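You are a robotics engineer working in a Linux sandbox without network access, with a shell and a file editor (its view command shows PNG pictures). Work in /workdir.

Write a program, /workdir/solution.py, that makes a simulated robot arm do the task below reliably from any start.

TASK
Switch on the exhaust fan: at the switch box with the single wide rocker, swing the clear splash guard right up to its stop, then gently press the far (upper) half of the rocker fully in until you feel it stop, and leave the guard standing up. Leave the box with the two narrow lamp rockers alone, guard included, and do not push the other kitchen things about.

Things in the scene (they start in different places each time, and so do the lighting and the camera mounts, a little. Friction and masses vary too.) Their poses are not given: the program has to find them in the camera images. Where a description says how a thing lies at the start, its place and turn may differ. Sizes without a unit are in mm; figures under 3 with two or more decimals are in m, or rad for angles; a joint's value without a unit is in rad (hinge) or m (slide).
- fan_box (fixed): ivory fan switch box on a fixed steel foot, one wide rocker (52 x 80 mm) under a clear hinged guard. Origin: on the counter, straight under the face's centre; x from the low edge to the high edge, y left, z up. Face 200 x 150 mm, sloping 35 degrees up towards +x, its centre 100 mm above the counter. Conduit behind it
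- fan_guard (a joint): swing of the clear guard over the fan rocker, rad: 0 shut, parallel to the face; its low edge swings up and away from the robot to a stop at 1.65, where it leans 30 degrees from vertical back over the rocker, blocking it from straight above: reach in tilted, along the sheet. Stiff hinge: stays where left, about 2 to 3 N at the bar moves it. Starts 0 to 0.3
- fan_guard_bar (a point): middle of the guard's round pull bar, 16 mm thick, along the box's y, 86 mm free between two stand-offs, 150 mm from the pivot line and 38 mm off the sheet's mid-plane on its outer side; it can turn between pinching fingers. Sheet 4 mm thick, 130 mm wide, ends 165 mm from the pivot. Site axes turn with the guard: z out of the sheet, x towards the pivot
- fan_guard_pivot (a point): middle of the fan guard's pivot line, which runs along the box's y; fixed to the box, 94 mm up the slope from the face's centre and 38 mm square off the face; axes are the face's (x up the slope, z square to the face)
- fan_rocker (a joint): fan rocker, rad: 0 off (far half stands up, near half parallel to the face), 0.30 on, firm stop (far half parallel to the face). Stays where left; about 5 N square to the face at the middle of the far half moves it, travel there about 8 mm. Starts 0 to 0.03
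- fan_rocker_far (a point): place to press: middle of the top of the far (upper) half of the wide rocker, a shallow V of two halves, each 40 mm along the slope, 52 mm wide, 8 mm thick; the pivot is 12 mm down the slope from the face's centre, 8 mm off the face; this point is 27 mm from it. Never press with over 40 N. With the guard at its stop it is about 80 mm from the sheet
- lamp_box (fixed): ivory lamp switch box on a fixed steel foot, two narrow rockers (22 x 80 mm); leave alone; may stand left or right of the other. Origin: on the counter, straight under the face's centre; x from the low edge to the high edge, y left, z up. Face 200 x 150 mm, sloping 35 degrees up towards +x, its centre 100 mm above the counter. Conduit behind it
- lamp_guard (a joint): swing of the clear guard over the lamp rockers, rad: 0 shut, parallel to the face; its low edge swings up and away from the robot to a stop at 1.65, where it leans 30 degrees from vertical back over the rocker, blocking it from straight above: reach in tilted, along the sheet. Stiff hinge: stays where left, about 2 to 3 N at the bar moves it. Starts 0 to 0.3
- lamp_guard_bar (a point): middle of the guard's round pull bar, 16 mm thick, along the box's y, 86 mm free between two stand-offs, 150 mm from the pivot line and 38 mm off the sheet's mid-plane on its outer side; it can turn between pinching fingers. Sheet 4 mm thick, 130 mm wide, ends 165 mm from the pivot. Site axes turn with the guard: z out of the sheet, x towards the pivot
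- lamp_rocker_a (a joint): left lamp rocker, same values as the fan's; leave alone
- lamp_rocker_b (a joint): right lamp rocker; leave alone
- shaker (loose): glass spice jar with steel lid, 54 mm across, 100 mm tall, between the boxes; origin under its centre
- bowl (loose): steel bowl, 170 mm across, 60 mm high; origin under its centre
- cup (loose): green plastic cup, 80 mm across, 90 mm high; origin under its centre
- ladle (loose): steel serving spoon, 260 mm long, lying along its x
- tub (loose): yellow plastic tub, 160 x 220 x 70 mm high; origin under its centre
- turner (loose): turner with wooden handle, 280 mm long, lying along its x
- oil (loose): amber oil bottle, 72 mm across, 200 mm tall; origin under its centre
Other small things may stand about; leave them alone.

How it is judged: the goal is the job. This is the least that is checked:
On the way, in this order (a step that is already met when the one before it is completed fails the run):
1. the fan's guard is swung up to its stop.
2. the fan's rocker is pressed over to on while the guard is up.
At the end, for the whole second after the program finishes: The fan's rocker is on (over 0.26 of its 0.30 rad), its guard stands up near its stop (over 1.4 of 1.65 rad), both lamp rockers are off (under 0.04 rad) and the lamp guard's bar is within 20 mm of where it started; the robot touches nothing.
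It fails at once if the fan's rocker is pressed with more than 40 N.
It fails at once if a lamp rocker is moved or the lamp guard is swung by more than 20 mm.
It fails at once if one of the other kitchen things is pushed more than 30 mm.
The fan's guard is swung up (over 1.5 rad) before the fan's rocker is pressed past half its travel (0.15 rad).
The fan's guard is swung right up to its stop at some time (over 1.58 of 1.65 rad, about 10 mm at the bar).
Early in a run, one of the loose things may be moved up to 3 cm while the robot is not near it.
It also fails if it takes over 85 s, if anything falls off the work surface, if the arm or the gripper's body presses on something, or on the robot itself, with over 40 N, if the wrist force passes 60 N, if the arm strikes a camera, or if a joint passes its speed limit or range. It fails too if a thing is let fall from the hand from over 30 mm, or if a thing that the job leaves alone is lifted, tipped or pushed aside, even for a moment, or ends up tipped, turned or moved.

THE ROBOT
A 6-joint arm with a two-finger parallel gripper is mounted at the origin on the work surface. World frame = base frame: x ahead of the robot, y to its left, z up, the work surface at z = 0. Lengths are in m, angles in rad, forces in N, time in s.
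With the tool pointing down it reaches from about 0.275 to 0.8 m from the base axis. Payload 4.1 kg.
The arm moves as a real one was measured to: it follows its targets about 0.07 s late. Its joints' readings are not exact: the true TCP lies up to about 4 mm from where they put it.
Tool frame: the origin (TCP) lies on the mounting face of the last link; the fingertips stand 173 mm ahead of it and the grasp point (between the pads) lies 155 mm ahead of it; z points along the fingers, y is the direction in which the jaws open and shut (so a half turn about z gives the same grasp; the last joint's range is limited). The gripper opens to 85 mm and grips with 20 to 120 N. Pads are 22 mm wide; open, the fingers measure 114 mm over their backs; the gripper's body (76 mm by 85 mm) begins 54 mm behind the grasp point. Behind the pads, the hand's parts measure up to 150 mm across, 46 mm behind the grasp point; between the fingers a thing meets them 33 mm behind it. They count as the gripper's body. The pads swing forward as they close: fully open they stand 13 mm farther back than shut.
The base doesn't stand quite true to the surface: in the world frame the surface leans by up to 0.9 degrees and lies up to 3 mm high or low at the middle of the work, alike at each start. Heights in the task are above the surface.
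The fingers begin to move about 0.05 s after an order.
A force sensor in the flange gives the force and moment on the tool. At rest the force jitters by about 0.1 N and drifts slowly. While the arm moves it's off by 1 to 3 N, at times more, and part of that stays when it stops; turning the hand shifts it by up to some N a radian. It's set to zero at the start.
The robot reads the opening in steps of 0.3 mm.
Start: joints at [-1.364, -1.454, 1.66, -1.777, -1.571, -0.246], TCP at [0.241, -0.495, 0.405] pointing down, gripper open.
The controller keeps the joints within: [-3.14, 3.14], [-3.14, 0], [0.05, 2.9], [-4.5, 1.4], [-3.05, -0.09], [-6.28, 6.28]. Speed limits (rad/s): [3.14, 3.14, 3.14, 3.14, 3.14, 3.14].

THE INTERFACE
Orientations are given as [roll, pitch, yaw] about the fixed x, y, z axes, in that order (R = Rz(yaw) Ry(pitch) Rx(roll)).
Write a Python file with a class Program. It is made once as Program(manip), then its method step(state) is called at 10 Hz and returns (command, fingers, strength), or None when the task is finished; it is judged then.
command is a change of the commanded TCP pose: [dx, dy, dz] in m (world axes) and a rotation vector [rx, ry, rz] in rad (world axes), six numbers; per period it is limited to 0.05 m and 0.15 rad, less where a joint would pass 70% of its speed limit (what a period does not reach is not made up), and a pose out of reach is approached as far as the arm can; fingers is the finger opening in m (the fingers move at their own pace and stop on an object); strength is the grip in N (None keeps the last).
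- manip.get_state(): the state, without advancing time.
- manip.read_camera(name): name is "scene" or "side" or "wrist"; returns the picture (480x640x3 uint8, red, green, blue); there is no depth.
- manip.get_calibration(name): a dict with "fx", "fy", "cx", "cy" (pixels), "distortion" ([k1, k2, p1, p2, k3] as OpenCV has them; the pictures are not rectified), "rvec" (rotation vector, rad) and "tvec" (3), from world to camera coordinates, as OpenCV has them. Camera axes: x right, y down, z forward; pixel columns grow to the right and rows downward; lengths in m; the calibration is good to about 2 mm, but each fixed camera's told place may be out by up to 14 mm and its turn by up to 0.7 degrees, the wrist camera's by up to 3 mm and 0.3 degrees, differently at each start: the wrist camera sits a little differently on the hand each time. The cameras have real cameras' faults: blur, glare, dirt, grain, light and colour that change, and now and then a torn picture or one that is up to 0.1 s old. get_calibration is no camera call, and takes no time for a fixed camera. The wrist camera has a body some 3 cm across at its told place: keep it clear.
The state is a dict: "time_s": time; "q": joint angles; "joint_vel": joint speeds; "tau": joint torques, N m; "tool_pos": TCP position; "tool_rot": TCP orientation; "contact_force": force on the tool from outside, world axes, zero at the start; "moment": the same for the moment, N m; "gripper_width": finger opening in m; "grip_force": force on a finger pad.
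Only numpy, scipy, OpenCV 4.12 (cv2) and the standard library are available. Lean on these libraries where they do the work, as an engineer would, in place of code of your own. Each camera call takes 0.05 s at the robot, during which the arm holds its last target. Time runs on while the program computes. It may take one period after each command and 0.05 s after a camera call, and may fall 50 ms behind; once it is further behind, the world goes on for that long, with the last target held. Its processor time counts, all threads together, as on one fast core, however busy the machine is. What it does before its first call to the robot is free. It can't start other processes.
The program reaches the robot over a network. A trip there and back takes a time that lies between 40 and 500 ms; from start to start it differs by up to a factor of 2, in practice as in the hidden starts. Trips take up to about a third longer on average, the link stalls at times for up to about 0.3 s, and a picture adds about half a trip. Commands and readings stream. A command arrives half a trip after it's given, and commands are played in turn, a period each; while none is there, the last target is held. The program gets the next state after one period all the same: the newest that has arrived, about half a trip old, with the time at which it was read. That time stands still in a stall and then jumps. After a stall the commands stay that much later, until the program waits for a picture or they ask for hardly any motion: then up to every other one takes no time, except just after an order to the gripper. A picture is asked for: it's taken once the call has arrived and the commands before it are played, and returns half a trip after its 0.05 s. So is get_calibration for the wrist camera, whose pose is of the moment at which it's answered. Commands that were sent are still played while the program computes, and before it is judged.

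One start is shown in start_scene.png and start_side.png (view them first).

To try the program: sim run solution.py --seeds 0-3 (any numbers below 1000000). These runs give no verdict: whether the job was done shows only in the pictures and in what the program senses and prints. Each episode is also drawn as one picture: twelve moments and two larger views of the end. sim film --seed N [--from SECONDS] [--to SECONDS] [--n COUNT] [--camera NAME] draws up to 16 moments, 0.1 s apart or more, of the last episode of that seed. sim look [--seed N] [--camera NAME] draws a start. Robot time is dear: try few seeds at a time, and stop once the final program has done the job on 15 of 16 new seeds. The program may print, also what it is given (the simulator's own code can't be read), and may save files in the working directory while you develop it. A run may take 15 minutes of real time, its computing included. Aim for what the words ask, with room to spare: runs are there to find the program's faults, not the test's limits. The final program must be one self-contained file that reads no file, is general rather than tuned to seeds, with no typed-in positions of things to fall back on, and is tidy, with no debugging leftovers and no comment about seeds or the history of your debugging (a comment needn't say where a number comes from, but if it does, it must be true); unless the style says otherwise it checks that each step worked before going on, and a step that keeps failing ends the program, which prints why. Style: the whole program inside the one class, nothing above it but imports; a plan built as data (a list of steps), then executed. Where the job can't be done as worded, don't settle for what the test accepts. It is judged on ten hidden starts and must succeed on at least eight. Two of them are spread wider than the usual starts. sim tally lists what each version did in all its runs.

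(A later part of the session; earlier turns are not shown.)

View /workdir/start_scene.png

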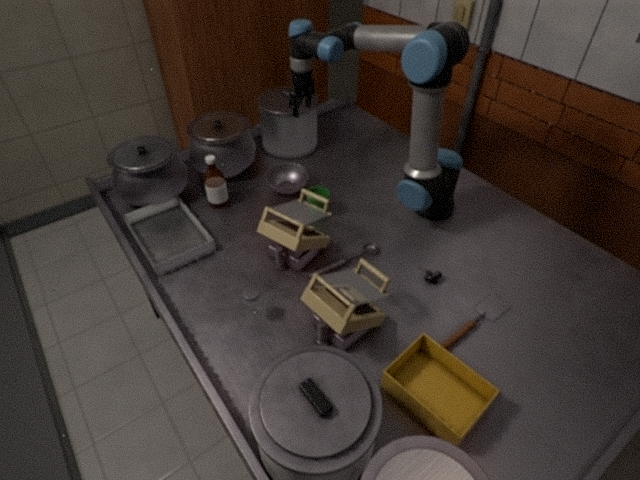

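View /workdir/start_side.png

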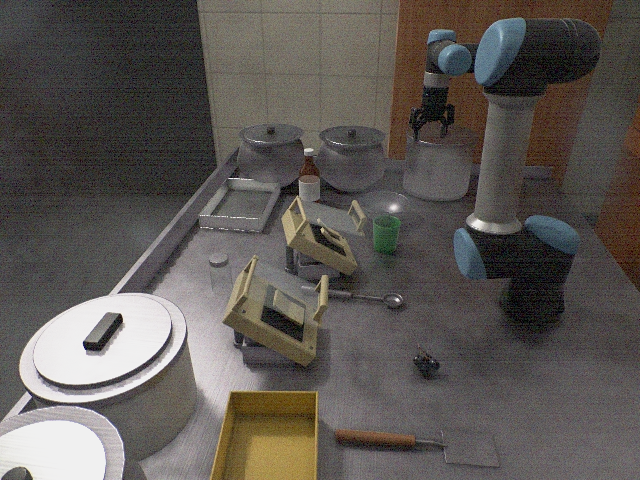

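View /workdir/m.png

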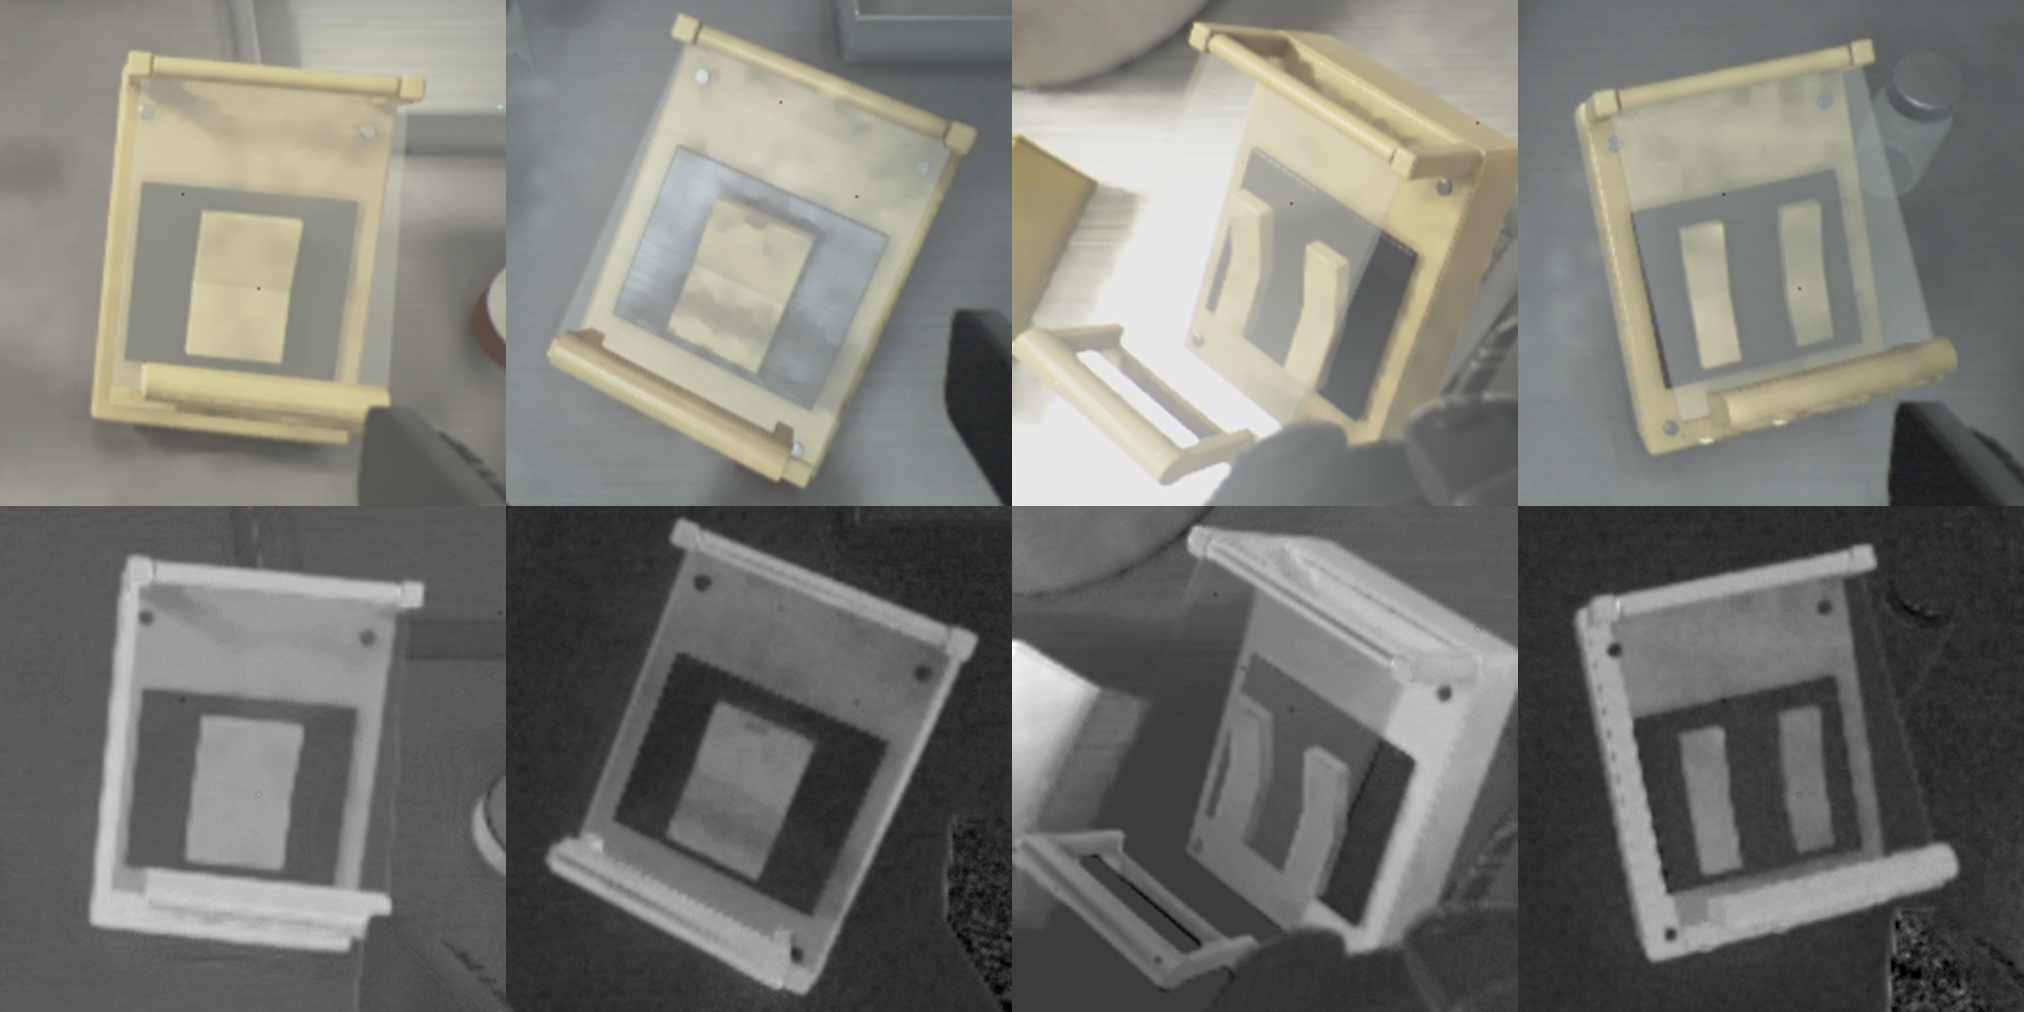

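```bash
cd /workdir; cat > vis.py <<'E'
import numpy as np, cv2, pickle, itertools, time
from scipy.spatial.transform import Rotation as Rot
from scipy.optimize import least_squares
np.set_printoptions(precision=4,suppress=True,linewidth=170)
SL=np.radians(35)
def view(im,k):
    K=np.array([[k['fx'],0,k['cx']],[0,k['fy'],k['cy']],[0,0,1]])
    u=cv2.undistort(cv2.medianBlur(im,3),K,np.array(k['distortion'])); f=u.astype('f4')+12
    y=np.log((f[...,0]+f[...,1])/2/f[...,2])
    return dict(K=K,R=Rot.from_rotvec(k['rvec']).as_matrix(),t=np.array(k['tvec']),y=cv2.GaussianBlur(y,(0,0),0.7),im=u)
def frame(x,y,z,yaw): return np.array([x,y,z+0.1]),Rot.from_euler('ZY',[yaw,-SL]).as_matrix()
def proj(v,P):
    c=(P@v['R'].T+v['t'])@v['K'].T; return c[...,:2]/c[...,2:]
def samp(im,p):
    p=p.astype('f4'); return cv2.remap(im,p[...,0],p[...,1],cv2.INTER_LINEAR,borderMode=cv2.BORDER_REPLICATE)
def coarse(v):
    us=np.array([-75,-40,-25,-10,5,20,50,65,80])*1e-3; vs=np.array([-90,-68,-52,-30,-15,0,15,30,52,68,90])*1e-3
    U,V=[a.ravel() for a in np.meshgrid(us,vs)]
    face=abs(V)<.075; plate=(abs(U+.012)<.052)&(abs(V)<.06); rk=abs(U+.012)<.04
    T=[]
    for r in (abs(V)<.026, abs(abs(V)-.03)<.011):
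        t=((face&~plate)|(rk&r)).astype('f4'); t-=t.mean(); T.append(t/np.linalg.norm(t))
    T=np.array(T).T
    P=np.c_[U,V,np.where(rk&(abs(V)<.04),.015,0)]
    b=cv2.blur(v['y'],(41,41)); g=np.mgrid[20:620:3,20:380:3].reshape(2,-1).T
    s=b[g[:,1],g[:,0]]; g=g[s>np.percentile(s,70)]
    ray=np.c_[g,np.ones(len(g))]@np.linalg.inv(v['K']).T@v['R']; c=-v['R'].T@v['t']
    C=c+ray*((0.1-c[2])/ray[:,2:])
    yb=cv2.GaussianBlur(v['y'],(0,0),1.5); out=[]
    yaws=np.radians(np.arange(-60,61,6))
    for yaw in yaws:
        Q=(C[:,None]+P@frame(0,0,0,yaw)[1].T).astype('f4')
        S=samp(yb,proj(v,Q)); S-=S.mean(1,keepdims=True)
        out.append(S@T/(np.linalg.norm(S,axis=1,keepdims=True)+.1))
    out=np.array(out); res=[]
    for k in range(2):
        i,j=np.unravel_index(out[...,k].argmax(),out.shape[:2]); res.append((np.r_[C[j,:2],0,yaws[i]],out[i,j]))
    return res
if __name__=='__main__':
    ims=[]
    for f in ('p0','p1'):
        d=pickle.load(open(f'd/{f}.pk','rb')); vs=[view(a[1],a[2]) for a in d[2:]]
        for v in vs:
            t=time.time(); r=coarse(v); print(r,time.time()-t)
E
python3 vis.py
```

```text
[(array([ 0.6068, -0.236 ,  0.    , -0.1047]), array([0.7753, 0.4583], dtype=float32)), (array([ 0.5312,  0.097 ,  0.    , -0.5236]), array([0.3815, 0.6644], dtype=float32))] 0.8793554306030273
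[(array([ 0.6209, -0.1598,  0.    , -0.4189]), array([0.465, 0.071], dtype=float32)), (array([ 0.5249,  0.0891,  0.    , -0.6283]), array([0.395 , 0.6064], dtype=float32))] 0.6800267696380615
[(array([ 0.599 , -0.2347,  0.    , -0.1047]), array([0.8217, 0.4655], dtype=float32)), (array([ 0.612 , -0.2399,  0.    , -0.1047]), array([0.7708, 0.4794], dtype=float32))] 0.6898458003997803
[(array([ 0.5558, -0.1858,  0.    , -0.5236]), array([0.8103, 0.4655], dtype=float32)), (array([0.6067, 0.1154, 0.    , 0.2094]), array([0.5206, 0.8157], dtype=float32))] 0.7292871475219727
[(array([0.6119, 0.1171, 0.    , 0.2094]), array([0.5202, 0.7432], dtype=float32)), (array([0.6076, 0.1174, 0.    , 0.3142]), array([0.5125, 0.7632], dtype=float32))] 0.7027111053466797
[(array([ 0.5546, -0.1831,  0.    , -0.4189]), array([0.833 , 0.3853], dtype=float32)), (array([0.6075, 0.117 , 0.    , 0.2094]), array([0.4884, 0.7593], dtype=float32))] 0.6888144016265869
```

```bash
cd /workdir; cat > dims.py <<'E'
from vis import *
D0=dict(bw=75,bl=100,bd=45,pw=60,pu0=-64,pu1=40,pn=1,ra0=0,ra1=40,rb0=0,rb1=8,rw=26,lw=11,lv=30,rod=6,post=76,postu=7,postn=45,barl=55,barr=8,bard=150,barh=38,st0=157,st1=165,stw=65,sth=4,so=6)
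def box(a,b,c): return np.array(list(itertools.product(a,b,c)),float)
def cyl(u,n,r,l):
    a=np.arange(16)*np.pi/8; return np.array([(u+r*np.cos(t),s,n+r*np.sin(t)) for s in(-l,l) for t in a])
def turn(P,a,o): c,s=np.cos(a),np.sin(a); return P@np.array([[c,0,-s],[0,1,0],[s,0,c]])+o
def parts(D,g,r,fan):
    d=type('D',(),D)
    L=[box((-d.bl,d.bl),(-d.bw,d.bw),(-d.bd,0)),box((d.pu0,d.pu1),(-d.pw,d.pw),(0,d.pn))]
    for v in ([(-d.rw,d.rw)] if fan else [(d.lv-d.lw,d.lv+d.lw),(-d.lv-d.lw,-d.lv+d.lw)]):
        L+=[turn(box((-d.ra1,0),v,(d.rb0,d.rb1)),r,(-12,0,8)),turn(box((0,d.ra1),v,(d.rb0,d.rb1)),r-.3,(-12,0,8))]
    L+=[cyl(94,38,d.rod,65)]+[box((94-d.postu,94+d.postu),(s*66,s*d.post),(0,d.postn)) for s in(1,-1)]
    G=[cyl(-d.bard,d.barh,d.barr,d.barl),box((-d.st1,-d.st0),(-d.stw,d.stw),(-d.sth,d.sth))]+[box((-150-d.so,-150+d.so),(s*43,s*d.barl),(0,38)) for s in(1,-1)]
    return [p*1e-3 for p in L+[turn(p,g,(94,0,38)) for p in G]]
def world(D,x,fan):
    o,Rm=frame(*x[:4]); return [p@Rm.T+o for p in parts(D,x[4],x[5],fan)]
def edges(v,W,rng):
    px=[proj(v,w) for w in W]; m=np.zeros((480,640),'u1'); H=[]
    for i,p in enumerate(px):
        h=cv2.convexHull(p.astype('f4'),returnPoints=False)[:,0]; H.append(h)
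        cv2.fillConvexPoly(m,np.round(p[h]*16).astype('i4'),0 if i==1 else 1,shift=4)
    off=np.cumsum([0]+[len(w) for w in W]); A=[];B=[];T=[];N=[]
    for i,(p,h) in enumerate(zip(px,H)):
        for a,b in zip(h,np.roll(h,-1)):
            l=np.linalg.norm(p[b]-p[a]); n=int(l/3)
            if n<1: continue
            e=(p[b]-p[a])/l; nn=np.array([e[1],-e[0]])
            if nn@(p[a]-p.mean(0))<0: nn=-nn
            if i==1: nn=-nn
            for t in (np.arange(n)+.5)/n: A.append(off[i]+a);B.append(off[i]+b);T.append(t);N.append(nn)
    A,B,T,N=map(np.array,(A,B,T,N)); P=np.vstack(px); q=P[A]*(1-T[:,None])+P[B]*T[:,None]
    mm=samp(m.astype('f4'),q[:,None]+N[:,None]*np.array([-2.5,-1.5,1.5,2.5])[:,None])
    ok=(mm[:,:2].min(1)>.5)&(mm[:,2:].max(1)<.5)&(q[:,0]>8)&(q[:,0]<632)&(q[:,1]>8)&(q[:,1]<400)
    s=np.arange(-rng-1,rng+1.1,.5); pr=samp(v['y'],q[:,None]+N[:,None]*s[:,None]); g=pr[:,:-4]-pr[:,4:]; s=s[2:-2]
    j=(g*np.exp(-.5*(s/rng)**2)).argmax(1); ii=np.arange(len(j)); ok&=(g[ii,j]>.04)&(j>0)&(j<len(s)-1); j=np.clip(j,1,len(s)-2)
    a,b,c=g[ii,j-1],g[ii,j],g[ii,j+1]; dd=s[j]+.5*np.clip(.5*(a-c)/(a-2*b+c-1e-9),-1,1)
    return A[ok],B[ok],T[ok,None],N[ok],(q+N*dd[:,None])[ok]
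def res(v,W,e):
    A,B,T,N,q=e; P=proj(v,np.vstack(W)); return ((P[A]*(1-T)+P[B]*T-q)*N).sum(1)
def draw(v,W,sc=3):
    px=[proj(v,w) for w in W]; c=np.vstack(px).mean(0); h=int(max(np.abs(np.vstack(px)-c).max()+8,60)); sc=480/(2*h)
    M=np.array([[sc,0,240-sc*c[0]],[0,sc,240-sc*c[1]]]); im=cv2.warpAffine(v['im'][...,::-1],M,(480,480),flags=cv2.INTER_CUBIC)
    for p in px: cv2.polylines(im,[np.round(cv2.convexHull((p@M[:,:2].T+M[:,2]).astype('f4'))*16).astype('i4')],True,(0,0,255),1,cv2.LINE_AA,4)
    return im
def shift(v,c):
    Rm=Rot.from_rotvec(c[3:]).as_matrix(); return dict(v,R=Rm@v['R'],t=Rm@v['t']+c[:3])
if __name__=='__main__':
    S=[]
    for f,gs in (('p0',(.1,.25)),('p1',(.05,.15))):
        d=pickle.load(open(f'd/{f}.pk','rb')); vs=[view(a[1],a[2]) for a in d[2:]]; r=coarse(vs[0])
        S.append((vs,[np.r_[r[k][0],gs[k],0,] for k in(0,1)]))
    keys=[k for k in D0 if k not in('ra0','bard','barh','barr','rw','lw')]
    x=np.r_[np.concatenate([np.r_[b[0],b[1],np.zeros(6)] for _,b in S]),[D0[k]*1e-3 for k in keys]]; x0=x.copy()
    def un(x):
        D=dict(D0,**dict(zip(keys,x[36:]*1e3)))
        return [(shift(v,x[18*i+12:18*i+18]),W) for i,(vs,_) in enumerate(S) for k in(0,1) for W in [world(D,x[18*i+6*k:18*i+6*k+6],k==0)] for v in vs]
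    for it,rng in enumerate((8,8,6,6,5,5,4,4,3,3,3)):
        E=[edges(v,W,rng) for v,W in un(x)]
        w=np.r_[np.tile([0,0,100,0,1,1,0,0,100,0,1,1]+[700]*3+[400]*3,2),np.ones(len(keys))*(1e5 if it<3 else 150)]; w[[5,11,23,29]]=100
        x=least_squares(lambda x:np.concatenate([res(v,W,e) for (v,W),e in zip(un(x),E)]+[(x-x0)*w]),x,loss='soft_l1',f_scale=.7,x_scale=.01,max_nfev=8).x
    print(x[:36].reshape(-1,6)); print(dict(zip(keys,(x[36:]*1e3).round(1).tolist())))
    im=[draw(v,W) for v,W in un(x)]; cv2.imwrite('m.png',np.hstack([np.vstack(im[i:i+3]) for i in range(0,12,3)]))
E
time python3 dims.py
```

View /workdir/m.png

```text
[[ 0.5994 -0.2306 -0.0006 -0.1074  0.2026  0.0619]
 [ 0.5322  0.0931 -0.0047 -0.5292  0.1684  0.0415]
 [ 0.     -0.0029  0.0035  0.0035  0.0077  0.0004]
 [ 0.5513 -0.1838 -0.0009 -0.4635  0.2133  0.0262]
 [ 0.6064  0.116  -0.0043  0.2383  0.2302  0.006 ]
 [-0.     -0.0003  0.0004  0.0017  0.0013 -0.0042]]
{'bw': 74.2, 'bl': 99.1, 'bd': 38.3, 'pw': 58.5, 'pu0': -61.1, 'pu1': 37.5, 'pn': 5.5, 'ra1': 40.3, 'rb0': 4.2, 'rb1': 8.8, 'lv': 27.0, 'rod': 5.3, 'post': 70.8, 'postu': 6.0, 'postn': 46.2, 'barl': 51.0, 'st0': 157.1, 'st1': 165.6, 'stw': 63.4, 'sth': -7.5, 'so': 4.4}

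real	0m9.912s
user	0m32.652s
sys	0m0.297s
```

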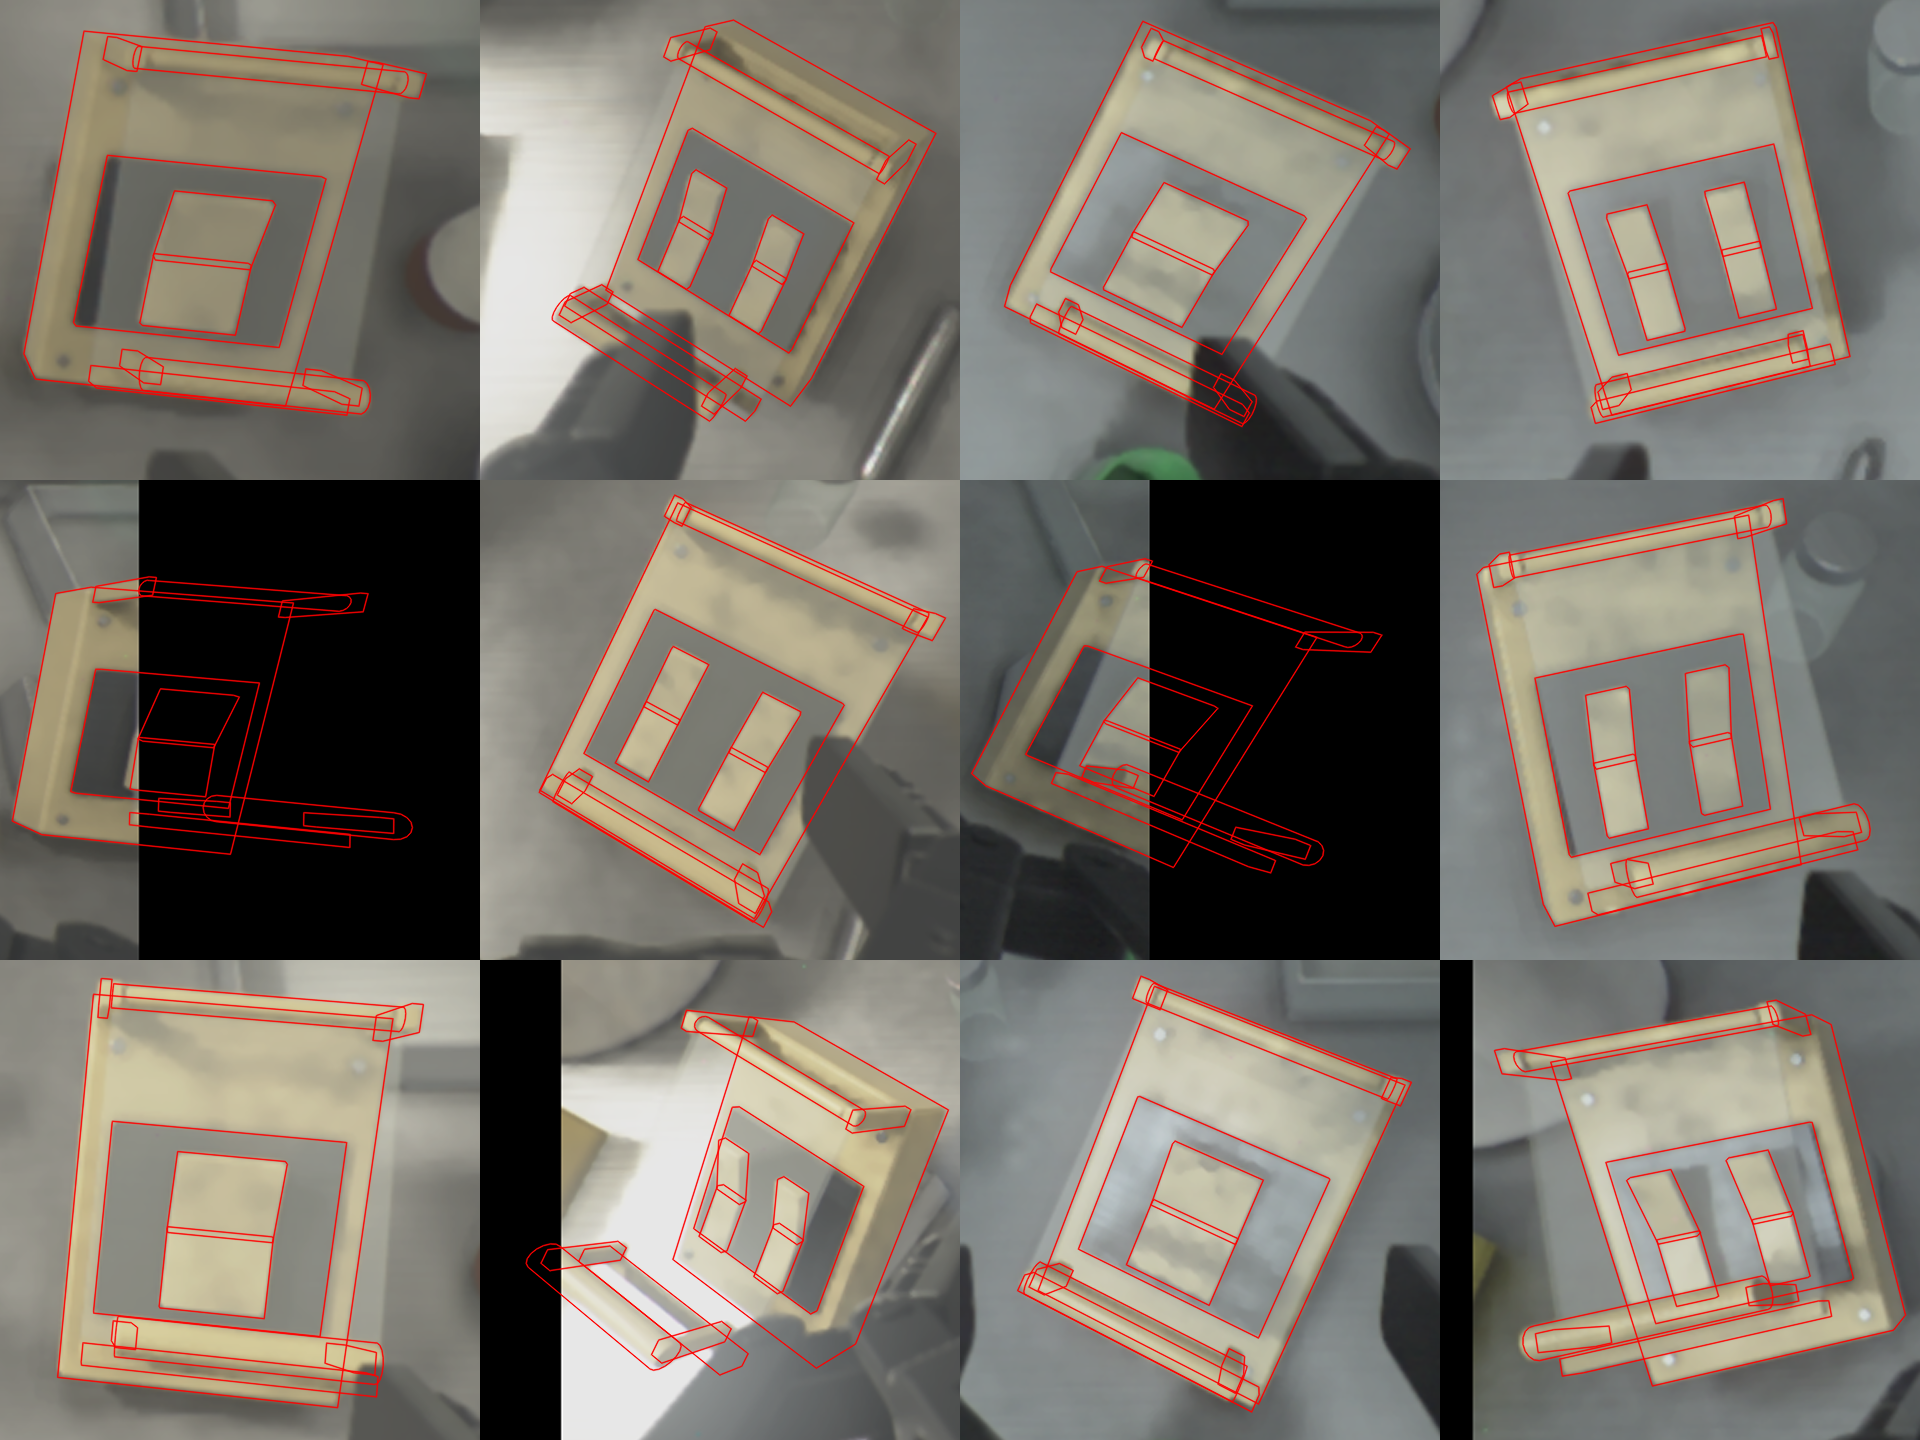

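```bash
cd /workdir; cat > solution.py <<'E'
import itertools

import cv2
import numpy as np
from scipy.optimize import least_squares
from scipy.spatial.transform import Rotation


class Program:
    """Raises the guard of the fan's switch box and presses its wide rocker.

    The box is found and measured by fitting its outline to wrist camera pictures; the
    guard's stop and the rocker's stop are found by force.

    Face coordinates: origin at the face's centre, x up the slope, y left, z off the face.
    A pose is a pair: TCP position and Rotation, both in the world frame.
    """

    # The switch box (m, rad; points in face coordinates).
    SLOPE = np.radians(35)
    FACE_HEIGHT = 0.100
    GUARD_PIVOT = np.array([0.094, 0.0, 0.038])
    BAR = np.array([-0.150, 0.0, 0.038])         # from the pivot, guard shut
    GUARD_STOP = 1.65
    ROCKER_PIVOT = np.array([-0.012, 0.0, 0.008])
    ROCKER_ON = 0.30
    PRESS_POINT = np.array([0.012, 0.0, 0.016])  # on the far half, when that is fully in

    # The hand (m, N).
    TIP = 0.173
    PINCH = 0.160                                # from the TCP to where the bar is held
    CAMERA_OFFSET = 0.058                        # along the tool's x, to centre a picture
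    OPEN = 0.085
    GRIP = 25.0

    # Forces (N).
    BUMP_FORCE = 18.0
    GUARD_STOP_FORCE = 9.0
    ROCKER_STOP_FORCE = 13.0

    TRIES = 3
    TIME_LIMIT = 80.0

    class Failure(Exception):
        """A step did not work; the message says why."""

    def __init__(self, manip):
        self.manip = manip
        self.state = None
        self.position = self.rotation = None     # the commanded pose
        self.fingers = self.OPEN
        self.box = None                          # x, y, z, yaw, pitch and roll of the box
        self.mount = np.zeros(6)                 # correction to the wrist camera's told pose
        self.guard = self.rocker = 0.0
        self.views = []
        self.side = 1.0                          # side of the box that the camera works from

        # Each step: its name, its action, and the step to go on from if it fails.
        self.plan = [
            ("find box", self.find_box, "find box"),
            ("measure box", self.measure_box, "find box"),
            ("grasp bar", self.grasp_bar, "measure box"),
            ("swing guard", self.swing_guard, "measure box"),
            ("release bar", self.release_bar, "check guard"),
            ("check guard", self.check_guard, "measure box"),
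            ("press rocker", self.press_rocker, "check guard"),
            ("check result", self.check_result, "check guard"),
        ]
        self.failures = {name: 0 for name, _, _ in self.plan}
        self.commands = self.execute()

    # ------------------------------------------------------------------ execution

    def step(self, state):
        self.state = state
        if self.position is None:
            self.position, self.rotation = self.measured_pose()
        if state["time_s"] > self.TIME_LIMIT:
            print("Giving up: out of time.")
            return None
        return next(self.commands, None)

    def execute(self):
        names = [name for name, _, _ in self.plan]
        index = 0
        while index < len(self.plan):
            name, action, resume = self.plan[index]
            try:
                yield from action()
                index += 1
            except self.Failure as failure:
                self.failures[name] += 1
                print(f"Step '{name}' failed: {failure}.")
                yield from self.back_off()
                if self.failures[name] >= self.TRIES:
                    print(f"Giving up: '{name}' failed {self.TRIES} times.")
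                    return
                index = names.index(resume)
        print(f"Fan on: rocker seen at {self.rocker:.2f} rad, guard at {self.guard:.2f} rad.")

    # ------------------------------------------------------------------ steps

    def find_box(self):
        """Looks over the counter and picks the box with the wide rocker."""
        bearing = (0.0, -0.35, 0.35)[sum(self.failures.values()) % 3]
        heading = Rotation.from_euler("z", bearing)
        self.fingers = self.OPEN
        yield from self.move((heading.apply([0.38, 0.0, 0.60]), heading * self.hand(0.40, 0.0)))
        view = yield from self.photograph()
        self.box, wide, narrow = self.search(view)
        if wide < 0.55 or wide < narrow + 0.1:
            raise self.Failure(f"no box with one wide rocker in sight (match {wide:.2f})")
        self.side = 1.0 if self.box[1] < 0 else -1.0
        self.views = []
        self.fit([view], (0.0, self.GUARD_STOP))

    def measure_box(self):
        """Fits box and guard to two close pictures, from the front and from one side."""
        views = []
        for tilt, spin, roll in ((0.70, 0.0, 0.0), (0.25, 0.5 * np.pi, 0.35)):
            yield from self.transit(self.viewpoint([0.0, 0.0, 0.03], 0.38, tilt, spin, roll))
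            views.append((yield from self.photograph()))
        self.fit(views, (0.0, self.GUARD_STOP))
        wide, narrow = self.match(views[0], self.face_frame(self.box)[0][None], self.box[3])[0]
        if wide < narrow + 0.1:
            raise self.Failure("seen from close by, the box has no wide rocker")

    def grasp_bar(self):
        """Pinches the middle of the bar and centres the hand on it."""
        pose = self.bar_pose(self.guard)
        yield from self.transit(self.backed(pose, 0.05), np.interp(self.guard, (0.5, 1.3), (0.046, 0.028)))
        yield from self.settle()
        self.zero = yield from self.mean_force()
        yield from self.move(pose, speed=0.05, bump=10.0)
        self.fingers = 0.0
        jaws = self.rotation.apply([0, 1, 0])
        for _ in range(14):
            yield self.command(self.position + jaws * self.give(self.force() @ jaws), self.rotation)
        width = self.state["gripper_width"]
        if not 0.011 < width < 0.021:
            raise self.Failure(f"the fingers shut to {width * 1000:.0f} mm, not on the bar")

    def swing_guard(self):
        """Carries the bar round its pivot, giving way along the radius, until the stop is felt."""
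        angle, rate, pushing = self.guard, 0.0, 0
        offset = self.position - self.bar_pose(angle)[0]
        origin, axes = self.face_frame(self.box)
        while pushing < 2:
            radial = axes @ self.hinged(self.BAR, angle) / np.linalg.norm(self.BAR)
            resistance = -self.force() @ np.cross(axes[:, 1], radial)
            near_stop = angle > self.GUARD_STOP - 0.12
            pushing = pushing + 1 if near_stop and resistance > self.GUARD_STOP_FORCE else 0
            if self.state["gripper_width"] < 0.008:
                raise self.Failure("the bar slipped out of the fingers")
            if np.linalg.norm(self.force()) > 35.0:
                raise self.Failure(f"the guard jammed at {angle:.2f} rad")
            if angle > self.GUARD_STOP + 0.15:
                raise self.Failure("no stop was felt")
            if self.fresh() and not pushing:
                rate = min(rate + 0.005, np.clip(0.2 * (self.GUARD_STOP - 0.03 - angle), 0.004, 0.03))
                angle += rate
                offset += radial * self.give(self.force() @ radial)
                self.guard = min(angle, self.GUARD_STOP)
            position, rotation = self.bar_pose(angle)
            yield self.command(position + offset, rotation)

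    def release_bar(self):
        """Opens only a little, as one finger is between the bar and the sheet, and lifts off."""
        self.fingers = 0.027
        yield from self.hold(6)
        if self.state["gripper_width"] < 0.022:
            raise self.Failure("the fingers did not open")
        yield from self.move(self.backed((self.position, self.rotation), 0.04), speed=0.06)

    def check_guard(self):
        yield from self.inspect()
        if self.guard < self.GUARD_STOP - 0.08:
            raise self.Failure(f"the guard stands at only {self.guard:.2f} rad")

    def press_rocker(self):
        """Reaches in along the sheet with shut fingers and presses until the stop is felt."""
        origin, axes = self.face_frame(self.box)
        rotation = self.box_rotation(self.box) * self.hand(self.SLOPE, self.side * np.pi)
        inward = -axes[:, 2]
        home = (origin + axes @ self.PRESS_POINT - self.TIP * inward, rotation)
        yield from self.transit(self.backed(home, 0.20), 0.0)
        yield from self.move(self.backed(home, 0.020), speed=0.12)
        yield from self.settle()
        self.zero = yield from self.mean_force()
        height, pushing = 0.020, 0
        while pushing < 3:
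            resistance = -self.force() @ inward
            pushing = pushing + 1 if resistance > self.ROCKER_STOP_FORCE else 0
            if height < -0.010:
                raise self.Failure("no stop was felt")
            if resistance > 1.6 * self.ROCKER_STOP_FORCE:
                height += 0.0003
            elif self.fresh() and not pushing:
                height -= 0.0006 if height > 0.005 and resistance < 9.0 else 0.0002
            yield self.command(*self.backed(home, height))
        if height > 0.006:
            raise self.Failure(f"the fingers were stopped {height * 1000:.0f} mm early")
        yield from self.move(self.backed(home, 0.20), speed=0.15, bump=np.inf)

    def check_result(self):
        yield from self.inspect()
        if self.rocker < 0.7 * self.ROCKER_ON:
            raise self.Failure(f"the rocker stands at only {self.rocker:.2f} rad")
        if self.guard < self.GUARD_STOP - 0.15:
            raise self.Failure(f"the guard has sunk to {self.guard:.2f} rad")

    def inspect(self):
        """Measures guard and rocker from above, where both can be seen with the guard up."""
        yield from self.transit(self.viewpoint([0.03, 0.0, 0.04], 0.42, 0.30, 0.5 * np.pi, 0.0))
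        view = yield from self.photograph()
        self.fit([view], (0.0, self.GUARD_STOP))

    def back_off(self):
        """Lets go and draws the hand back along its axis, if it is down at the box."""
        if self.box is None or self.tip(self.position, self.rotation)[2] > self.clear_height():
            return
        if self.fingers < 0.027 and self.state["gripper_width"] > 0.008:
            self.fingers = 0.027
            yield from self.hold(6)
        height = self.clear_height() - self.tip(self.position, self.rotation)[2]
        distance = min(height / -self.rotation.apply([0, 0, 1])[2], 0.20)
        yield from self.move(self.backed((self.position, self.rotation), distance), speed=0.1, bump=np.inf)

    # ------------------------------------------------------------------ geometry

    @staticmethod
    def hand(tilt, spin):
        """Tool pointing down, tilted towards +x; spin turns the camera from +x towards +y."""
        return Rotation.from_euler("YXZ", [-tilt, np.pi, -spin])

    @staticmethod
    def backed(pose, distance):
        return pose[0] - pose[1].apply([0, 0, distance]), pose[1]

    @staticmethod
    def hinged(points, angle):
        """Points turned about the face's y axis, as the guard and the rocker turn."""
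        c, s = np.cos(angle), np.sin(angle)
        return points @ np.array([[c, 0, -s], [0, 1, 0], [s, 0, c]])

    @staticmethod
    def box_rotation(box):
        return Rotation.from_euler("ZYX", box[3:])

    def tip(self, position, rotation):
        return position + rotation.apply([0, 0, self.TIP])

    def face_frame(self, box):
        """The face's centre and its axes (as columns) in the world."""
        axes = self.box_rotation(box) * Rotation.from_euler("y", -self.SLOPE)
        return box[:3] + [0, 0, self.FACE_HEIGHT], axes.as_matrix()

    def bar_point(self, angle):
        origin, axes = self.face_frame(self.box)
        return origin + axes @ (self.GUARD_PIVOT + self.hinged(self.BAR, angle))

    def bar_pose(self, angle):
        """Hand on the bar: about square to the shut sheet, upright at the stop."""
        tilt = 0.52 * (1 - angle / self.GUARD_STOP)
        rotation = self.box_rotation(self.box) * self.hand(tilt, self.side * 0.5 * np.pi)
        return self.backed((self.bar_point(angle), rotation), self.PINCH)

    def viewpoint(self, target, distance, tilt, spin, roll):
        """Pose that shows a point (face coordinates) above the fingers in the picture."""
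        origin, axes = self.face_frame(self.box)
        rotation = (self.box_rotation(self.box) * Rotation.from_euler("x", -self.side * roll)
                    * self.hand(tilt, self.side * spin))
        return origin + axes @ target - rotation.apply([self.CAMERA_OFFSET, 0, distance]), rotation

    def clear_height(self):
        """Height at which the fingertips pass over the box and its guard."""
        return max(self.bar_point(self.guard)[2] + 0.025, 0.24)

    # ------------------------------------------------------------------ motion

    def measured_pose(self):
        return np.array(self.state["tool_pos"]), Rotation.from_euler("xyz", self.state["tool_rot"])

    def force(self):
        return self.state["contact_force"] - self.zero

    def fresh(self):
        """False while the link stalls and the readings stand still."""
        fresh = self.state["time_s"] > self.last_time
        self.last_time = self.state["time_s"]
        return fresh

    last_time = -1.0
    zero = np.zeros(3)

    @staticmethod
    def give(force):
        """How far to give way to a force in one period."""
        return np.sign(force) * np.clip((abs(force) - 3.0) * 4e-5, 0.0, 6e-4)

    def command(self, position, rotation):
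        change = np.r_[position - self.position, (rotation * self.rotation.inv()).as_rotvec()]
        self.position, self.rotation = position, rotation
        return change, self.fingers, self.GRIP

    def hold(self, periods):
        for _ in range(periods):
            yield self.command(self.position, self.rotation)

    def mean_force(self):
        readings = []
        for _ in range(3):
            readings.append(self.state["contact_force"])
            yield from self.hold(1)
        return np.mean(readings, axis=0)

    def move(self, pose, speed=0.35, bump=BUMP_FORCE):
        """Goes straight to a pose, with a smooth start and end; fails on meeting something."""
        start, start_rotation = self.position, self.rotation
        shift, turn = pose[0] - start, (pose[1] * start_rotation.inv()).as_rotvec()
        duration = 1.5 * max(np.linalg.norm(shift) / speed, np.linalg.norm(turn) / 1.2, 0.2)
        before = np.array(self.state["contact_force"])
        for t in np.linspace(0, 1, int(np.ceil(10 * duration)) + 1)[1:]:
            if np.linalg.norm(self.state["contact_force"] - before) > bump:
                raise self.Failure("the hand met something on its way")
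            part = t * t * (3 - 2 * t)
            yield self.command(start + part * shift, Rotation.from_rotvec(part * turn) * start_rotation)

    def transit(self, pose, fingers=OPEN):
        """Goes to a pose with the fingertips passing over the guard."""
        height = self.clear_height()
        rise = height - self.tip(self.position, self.rotation)[2]
        drop = height - self.tip(*pose)[2]
        if rise > 0.005:
            yield from self.move((self.position + [0, 0, rise], self.rotation))
        self.fingers = fingers
        if drop > 0.005:
            yield from self.move((pose[0] + [0, 0, drop], pose[1]))
        yield from self.move(pose)

    def settle(self):
        """Waits until the arm stands at the commanded pose."""
        for _ in range(20):
            position, rotation = self.measured_pose()
            if (np.linalg.norm(position - self.position) < 5e-4
                    and (rotation * self.rotation.inv()).magnitude() < 2e-3):
                return
            yield from self.hold(1)
        self.position, self.rotation = self.measured_pose()
        raise self.Failure("the arm did not reach its pose")

    # ------------------------------------------------------------------ vision

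    def photograph(self):
        """A wrist camera view: its calibration and a map of how ivory each pixel is."""
        yield from self.settle()
        picture = self.manip.read_camera("wrist")
        told = self.manip.get_calibration("wrist")
        matrix = np.array([[told["fx"], 0, told["cx"]], [0, told["fy"], told["cy"]], [0, 0, 1]])
        picture = cv2.undistort(cv2.medianBlur(picture, 3), matrix, np.array(told["distortion"]))
        red, green, blue = cv2.split(picture.astype(np.float32) + 12)
        return {"matrix": matrix,
                "rotation": Rotation.from_rotvec(told["rvec"]).as_matrix(),
                "shift": np.array(told["tvec"]),
                "ivory": cv2.GaussianBlur(np.log(0.5 * (red + green) / blue), (0, 0), 0.7)}

    @staticmethod
    def project(view, points, mount):
        seen = points @ view["rotation"].T + view["shift"]
        seen = (seen @ cv2.Rodrigues(mount[3:])[0].T + mount[:3]) @ view["matrix"].T
        return seen[..., :2] / seen[..., 2:]

    @staticmethod
    def sample(image, pixels):
        return cv2.remap(image, pixels.astype(np.float32), None, cv2.INTER_LINEAR,
                         borderMode=cv2.BORDER_REPLICATE)

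    def match(self, view, centres, yaw):
        """Correlation of faces at these centres with the wide and the narrow rocker pattern."""
        x, y = (grid.ravel() for grid in np.meshgrid(
            [-75, -40, -25, -10, 5, 20, 50, 65, 80], [-90, -68, -52, -30, -15, 0, 15, 30, 52, 68, 90]))
        rim = (abs(y) < 75) & ((abs(x + 12) > 50) | (abs(y) > 60))
        rockers = (abs(x + 12) < 40) & (abs(y) < 40)
        patterns = np.c_[rim | rockers & (abs(y) < 26), rim | rockers & (abs(y) > 16)].astype(float)
        patterns -= patterns.mean(axis=0)
        patterns /= np.linalg.norm(patterns, axis=0)
        axes = self.face_frame(np.array([0, 0, 0, yaw, 0, 0]))[1]
        points = centres[:, None] + 1e-3 * np.c_[x, y, 15 * rockers] @ axes.T
        values = self.sample(cv2.GaussianBlur(view["ivory"], (0, 0), 1.5), self.project(view, points, self.mount))
        values -= values.mean(axis=1, keepdims=True)
        return values @ patterns / (np.linalg.norm(values, axis=1, keepdims=True) + 0.1)

    def search(self, view):
        """Box pose that best fits the wide rocker pattern, and both patterns' matches there."""
        pixels = np.mgrid[20:620:3, 20:380:3].reshape(2, -1).T
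        ivory = cv2.blur(view["ivory"], (41, 41))[pixels[:, 1], pixels[:, 0]]
        pixels = pixels[ivory > np.percentile(ivory, 70)]
        eye = -view["shift"] @ view["rotation"]
        rays = np.c_[pixels, np.ones(len(pixels))] @ np.linalg.inv(view["matrix"]).T @ view["rotation"]
        centres = eye + rays * (self.FACE_HEIGHT - eye[2]) / rays[:, 2:]
        yaws = np.radians(np.arange(-66, 67, 6))
        scores = np.array([self.match(view, centres, yaw) for yaw in yaws])
        turn, place = np.unravel_index(scores[..., 0].argmax(), scores.shape[:2])
        return np.r_[centres[place, :2], 0, yaws[turn], 0, 0], *scores[turn, place]

    def model(self, box, guard, rocker):
        """Corners of the box's convex parts, in the world. The second, the plate, is grey; the
        rest are ivory. The guard's parts are left out if its angle is None."""
        def block(*spans):
            return 1e-3 * np.array(list(itertools.product(*spans)))

        def rod(centre, radius, half_length):
            return centre + 1e-3 * np.array([(radius * np.cos(a), y, radius * np.sin(a))
                                             for a in np.arange(12) * np.pi / 6
                                             for y in (-half_length, half_length)])

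        parts = [block((-100, 100), (-75, 75), (-39, 0)),
                 block((-62, 38), (-59, 59), (0, 3)),
                 self.ROCKER_PIVOT + self.hinged(block((-40, 0), (-26, 26), (1, 8)), rocker),
                 self.ROCKER_PIVOT + self.hinged(block((0, 40), (-26, 26), (1, 8)), rocker - self.ROCKER_ON),
                 rod(self.GUARD_PIVOT, 5.5, 65),
                 block((88, 100), (63, 73), (0, 45)),
                 block((88, 100), (-73, -63), (0, 45))]
        if guard is not None:
            parts += [self.GUARD_PIVOT + self.hinged(part, guard) for part in (
                rod(self.BAR, 8, 53),
                block((-165, -157), (-65, 65), (-4, 4)),
                block((-155, -145), (43, 53), (0, 38)),
                block((-155, -145), (-53, -43), (0, 38)))]
        origin, axes = self.face_frame(box)
        return [origin + part @ axes.T for part in parts]

    def outline(self, view, parts):
        """Points along the model's borders between ivory and other colours. For each: the two
        corners it lies between, its share of the way, its pixel and the normal out of the ivory."""
        corners = self.project(view, np.vstack(parts), self.mount)
        drawn = np.zeros(view["ivory"].shape, np.float32)
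        pairs, normals, first = [], [], 0
        for number, part in enumerate(parts):
            own = corners[first:first + len(part)].astype(np.float32)
            hull = first + cv2.convexHull(own, returnPoints=False)[:, 0]
            ivory = number != 1
            cv2.fillConvexPoly(drawn, np.round(16 * corners[hull]).astype(np.int32), float(ivory), shift=4)
            pairs.append(np.c_[hull, np.roll(hull, -1)] if ivory else np.c_[np.roll(hull, -1), hull])
            first += len(part)
        pairs = np.vstack(pairs)
        sides = corners[pairs[:, 1]] - corners[pairs[:, 0]]
        counts = np.minimum(np.linalg.norm(sides, axis=1) / 3, 200).astype(int)
        pairs, sides = np.repeat(pairs, counts, axis=0), np.repeat(sides, counts, axis=0)
        shares = np.concatenate([(np.arange(count) + 0.5) / max(count, 1) for count in counts])[:, None]
        pixels = corners[pairs[:, 0]] + shares * sides
        normals = sides[:, ::-1] * [1, -1] / np.linalg.norm(sides, axis=1, keepdims=True)
        across = self.sample(drawn, pixels[:, None] + normals[:, None] * np.array([[-2.5], [-1.5], [1.5], [2.5]]))
        column, row = pixels.T
        above_hand = row < np.where(abs(column - 345) < 90, 370, 290)
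        keep = (np.all((across > 0.5) == [True, True, False, False], axis=1)
                & above_hand & (row > 8) & (abs(column - 320) < 310))
        if keep.sum() < 30:
            raise self.Failure("the box is out of the picture")
        return pairs[keep], shares[keep], pixels[keep], normals[keep]

    def contrast(self, view, pixels, normals, offsets):
        """Fall in ivoriness across each outline point, at these offsets along its normal."""
        inner, outer = (self.sample(view["ivory"], pixels[:, None] + normals[:, None] * (offsets + d)[:, None])
                        for d in (-1, 1))
        return inner - outer

    def edges(self, view, parts, reach):
        """Outline points moved onto the picture's edges, and the share of them that found one."""
        pairs, shares, pixels, normals = self.outline(view, parts)
        offsets = np.arange(-reach, reach + 0.1, 0.25)
        falls = self.contrast(view, pixels, normals, offsets)
        best = (falls * np.exp(-0.5 * (offsets / reach) ** 2)).argmax(axis=1)
        found = (falls[np.arange(len(best)), best] > 0.03) & (abs(offsets[best]) < reach)
        pixels = pixels + normals * offsets[best, None]
        return (pairs[found], shares[found], pixels[found], normals[found]), found.mean()

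    def agreement(self, views, guard, rocker):
        """How well the pictures bear out the model's outline with these joint angles."""
        parts = self.model(self.box, guard, rocker)
        total = 0.0
        for view in views:
            _, _, pixels, normals = self.outline(view, parts)
            falls = self.contrast(view, pixels, normals, np.array([-1.0, 0.0, 1.0])).max(axis=1)
            total += np.sum(np.clip(falls, 0.0, 0.12) - 0.05)
        return total

    def refine(self, views, reach, with_guard=True):
        """One round of least squares: the box and the camera's mount from all views so far,
        the joint angles from the new views. Returns the poorest new view's share of edges."""
        def models(values):
            now = self.model(values[:6], values[12] if with_guard else None, values[13])
            return [self.model(values[:6], *view["joints"]) for view in self.views] + [now] * len(views)

        def residuals(values):
            errors = [(values - expected) * weights]
            for view, parts, ((pairs, shares, pixels, normals), _) in zip(every, models(values), found):
                corners = self.project(view, np.vstack(parts), values[6:12])
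                points = (1 - shares) * corners[pairs[:, 0]] + shares * corners[pairs[:, 1]]
                errors.append(np.sum((points - pixels) * normals, axis=1))
            return np.concatenate(errors)

        def loss(squares):
            root = np.sqrt(1 + squares)
            rho = np.array([2 * (root - 1), 1 / root, -0.5 / root ** 3])
            rho[:, :14] = [squares[:14], np.ones(14), np.zeros(14)]
            return rho

        every = self.views + views
        start = np.r_[self.box, self.mount, self.guard, self.rocker]
        expected = np.r_[self.box[:2], 0, self.box[3], np.zeros(8), self.guard, self.rocker]
        weights = np.r_[1, 1, 400, 1, 250, 250, [1000] * 3, [600] * 3, 1, 5]
        found = [self.edges(view, parts, reach) for view, parts in zip(every, models(start))]
        values = least_squares(residuals, start, loss=loss, f_scale=0.5, x_scale="jac", max_nfev=5).x
        self.box, self.mount, self.guard, self.rocker = values[:6], values[6:12], values[12], values[13]
        return min(share for _, share in found[len(self.views):])

    def fit(self, views, guard_range):
        """Updates the box's pose and its joint angles from views taken while nothing moved."""
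        if not self.views:
            for reach in (8, 5, 3):
                self.refine(views, reach, with_guard=False)
        self.guard = max(np.arange(guard_range[0], guard_range[1] + 0.04, 0.015),
                         key=lambda angle: self.agreement(views, angle, self.rocker))
        self.rocker = max(np.linspace(0, self.ROCKER_ON, 4),
                          key=lambda angle: self.agreement(views, self.guard, angle))
        for reach in (4, 2.5, 2):
            share = self.refine(views, reach)
        if share < 0.6:
            raise self.Failure(f"only {share:.0%} of the box's outline was found in a picture")
        self.views += [dict(view, joints=(self.guard, self.rocker)) for view in views]
E
cat > hook.py <<'E'

import os, pickle, time
_P=Program
class Program(_P):
    STOP=None
    def __init__(s,m):
        s.log=[]; s.pics=[]; s.cur=''; s.fits=[]
        super().__init__(m)
        class M:
            def read_camera(_,n):
                s.im=m.read_camera(n); return s.im
            def get_calibration(_,n):
                k=m.get_calibration(n); s.pics.append((s.cur,s.im,k)); return k
        s.manip=M()
        def wrap(n,a):
            def g():
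                s.cur=n; print('%.1f'%s.state['time_s'],n,np.round(s.state['q'],2)); yield from a()
            return g
        s.plan=[(n,wrap(n,a),r) for n,a,r in s.plan][:s.STOP]
    def search(s,v):
        r=super().search(v); print('   search',r[0].round(3),np.round(r[1:],2)); return r
    def refine(s,*a,**k):
        s.sh=super().refine(*a,**k); return s.sh
    def fit(s,views,*a):
        t=time.process_time()
        try: super().fit(views,*a)
        finally:
            s.fits.append((len(s.pics),s.box.copy(),s.mount.copy(),s.guard,s.rocker))
            print('   fit',s.box.round(4),(s.mount*1e3).round(1),'g %.3f r %.3f share %.2f cpu %.2f'%(s.guard,s.rocker,s.sh,time.process_time()-t))
    def step(s,st):
        np.set_printoptions(suppress=True,linewidth=200)
        c=super().step(st)
        s.log.append((s.cur,st,s.position.copy(),s.zero.copy(),s.guard))
        if c is None:
            f='d/r%03d.pk'%len(os.listdir('d')); pickle.dump((s.log,s.pics,s.fits),open(f,'wb')); print(f)
        return c
E
cat solution.py hook.py | sed 's/STOP=None/STOP=None/' > dev.py; sim run dev.py --seeds 1
```

```text
seed 1: ran (45.74 s, 2.47 s of it while the program computed)
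  peaks (forces smoothed over 0.04 s; joint_speed as a share of its limit): {'wrist_N': 31.31, 'joint_speed': 0.38}
  printed:
    0.0 find box [-1.36 -1.45  1.66 -1.78 -1.57 -0.25]
       search [ 0.546 -0.181  0.    -0.419  0.     0.   ] [0.82 0.47]
       fit [ 0.5527 -0.185  -0.0029 -0.4631 -0.0096 -0.0017] [ 0.   0.1  0.5  1.2  0.7 -0.1] g 0.271 r 0.009 share 1.00 cpu 0.25
    2.7 measure box [-0.4  -1.95  1.7  -1.69 -1.42 -0.38]
       fit [ 0.5552 -0.1858 -0.0002 -0.4614 -0.0109 -0.0021] [-2.   2.6  0.3 -0.4  0.9 -1.7] g 0.201 r -0.007 share 0.98 cpu 0.39
    9.5 grasp bar [-0.34 -1.65  1.73 -1.89 -1.94 -1.54]
    15.2 swing guard [-0.61 -1.69  2.35 -2.69 -1.51 -1.7 ]
    23.3 release bar [-0.55 -1.36  1.3  -1.5  -1.57 -1.66]
    25.1 check guard [-0.55 -1.35  1.2  -1.42 -1.57 -1.66]
       fit [ 0.5548 -0.1852  0.0005 -0.4635 -0.0104 -0.0056] [-2.1  2.3  1.7 -0.1  2.1 -1.5] g 1.655 r 0.009 share 0.97 cpu 0.40
    26.1 press rocker [-0.73 -1.77  1.68 -1.78 -1.49 -1.82]
    40.2 check result [-0.62 -1.92  2.28 -2.55 -1.48 -3.27]
       fit [ 0.5547 -0.1851  0.0005 -0.4645 -0.009  -0.0076] [-2.2  2.   2.2 -0.2  2.5 -1.4] g 1.655 r 0.426 share 0.99 cpu 0.46
    Fan on: rocker seen at 0.43 rad, guard at 1.65 rad.
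    d/r002.pk
seed 1 drawn, picture: /workdir/pics/film_4_1.png
1 run
```

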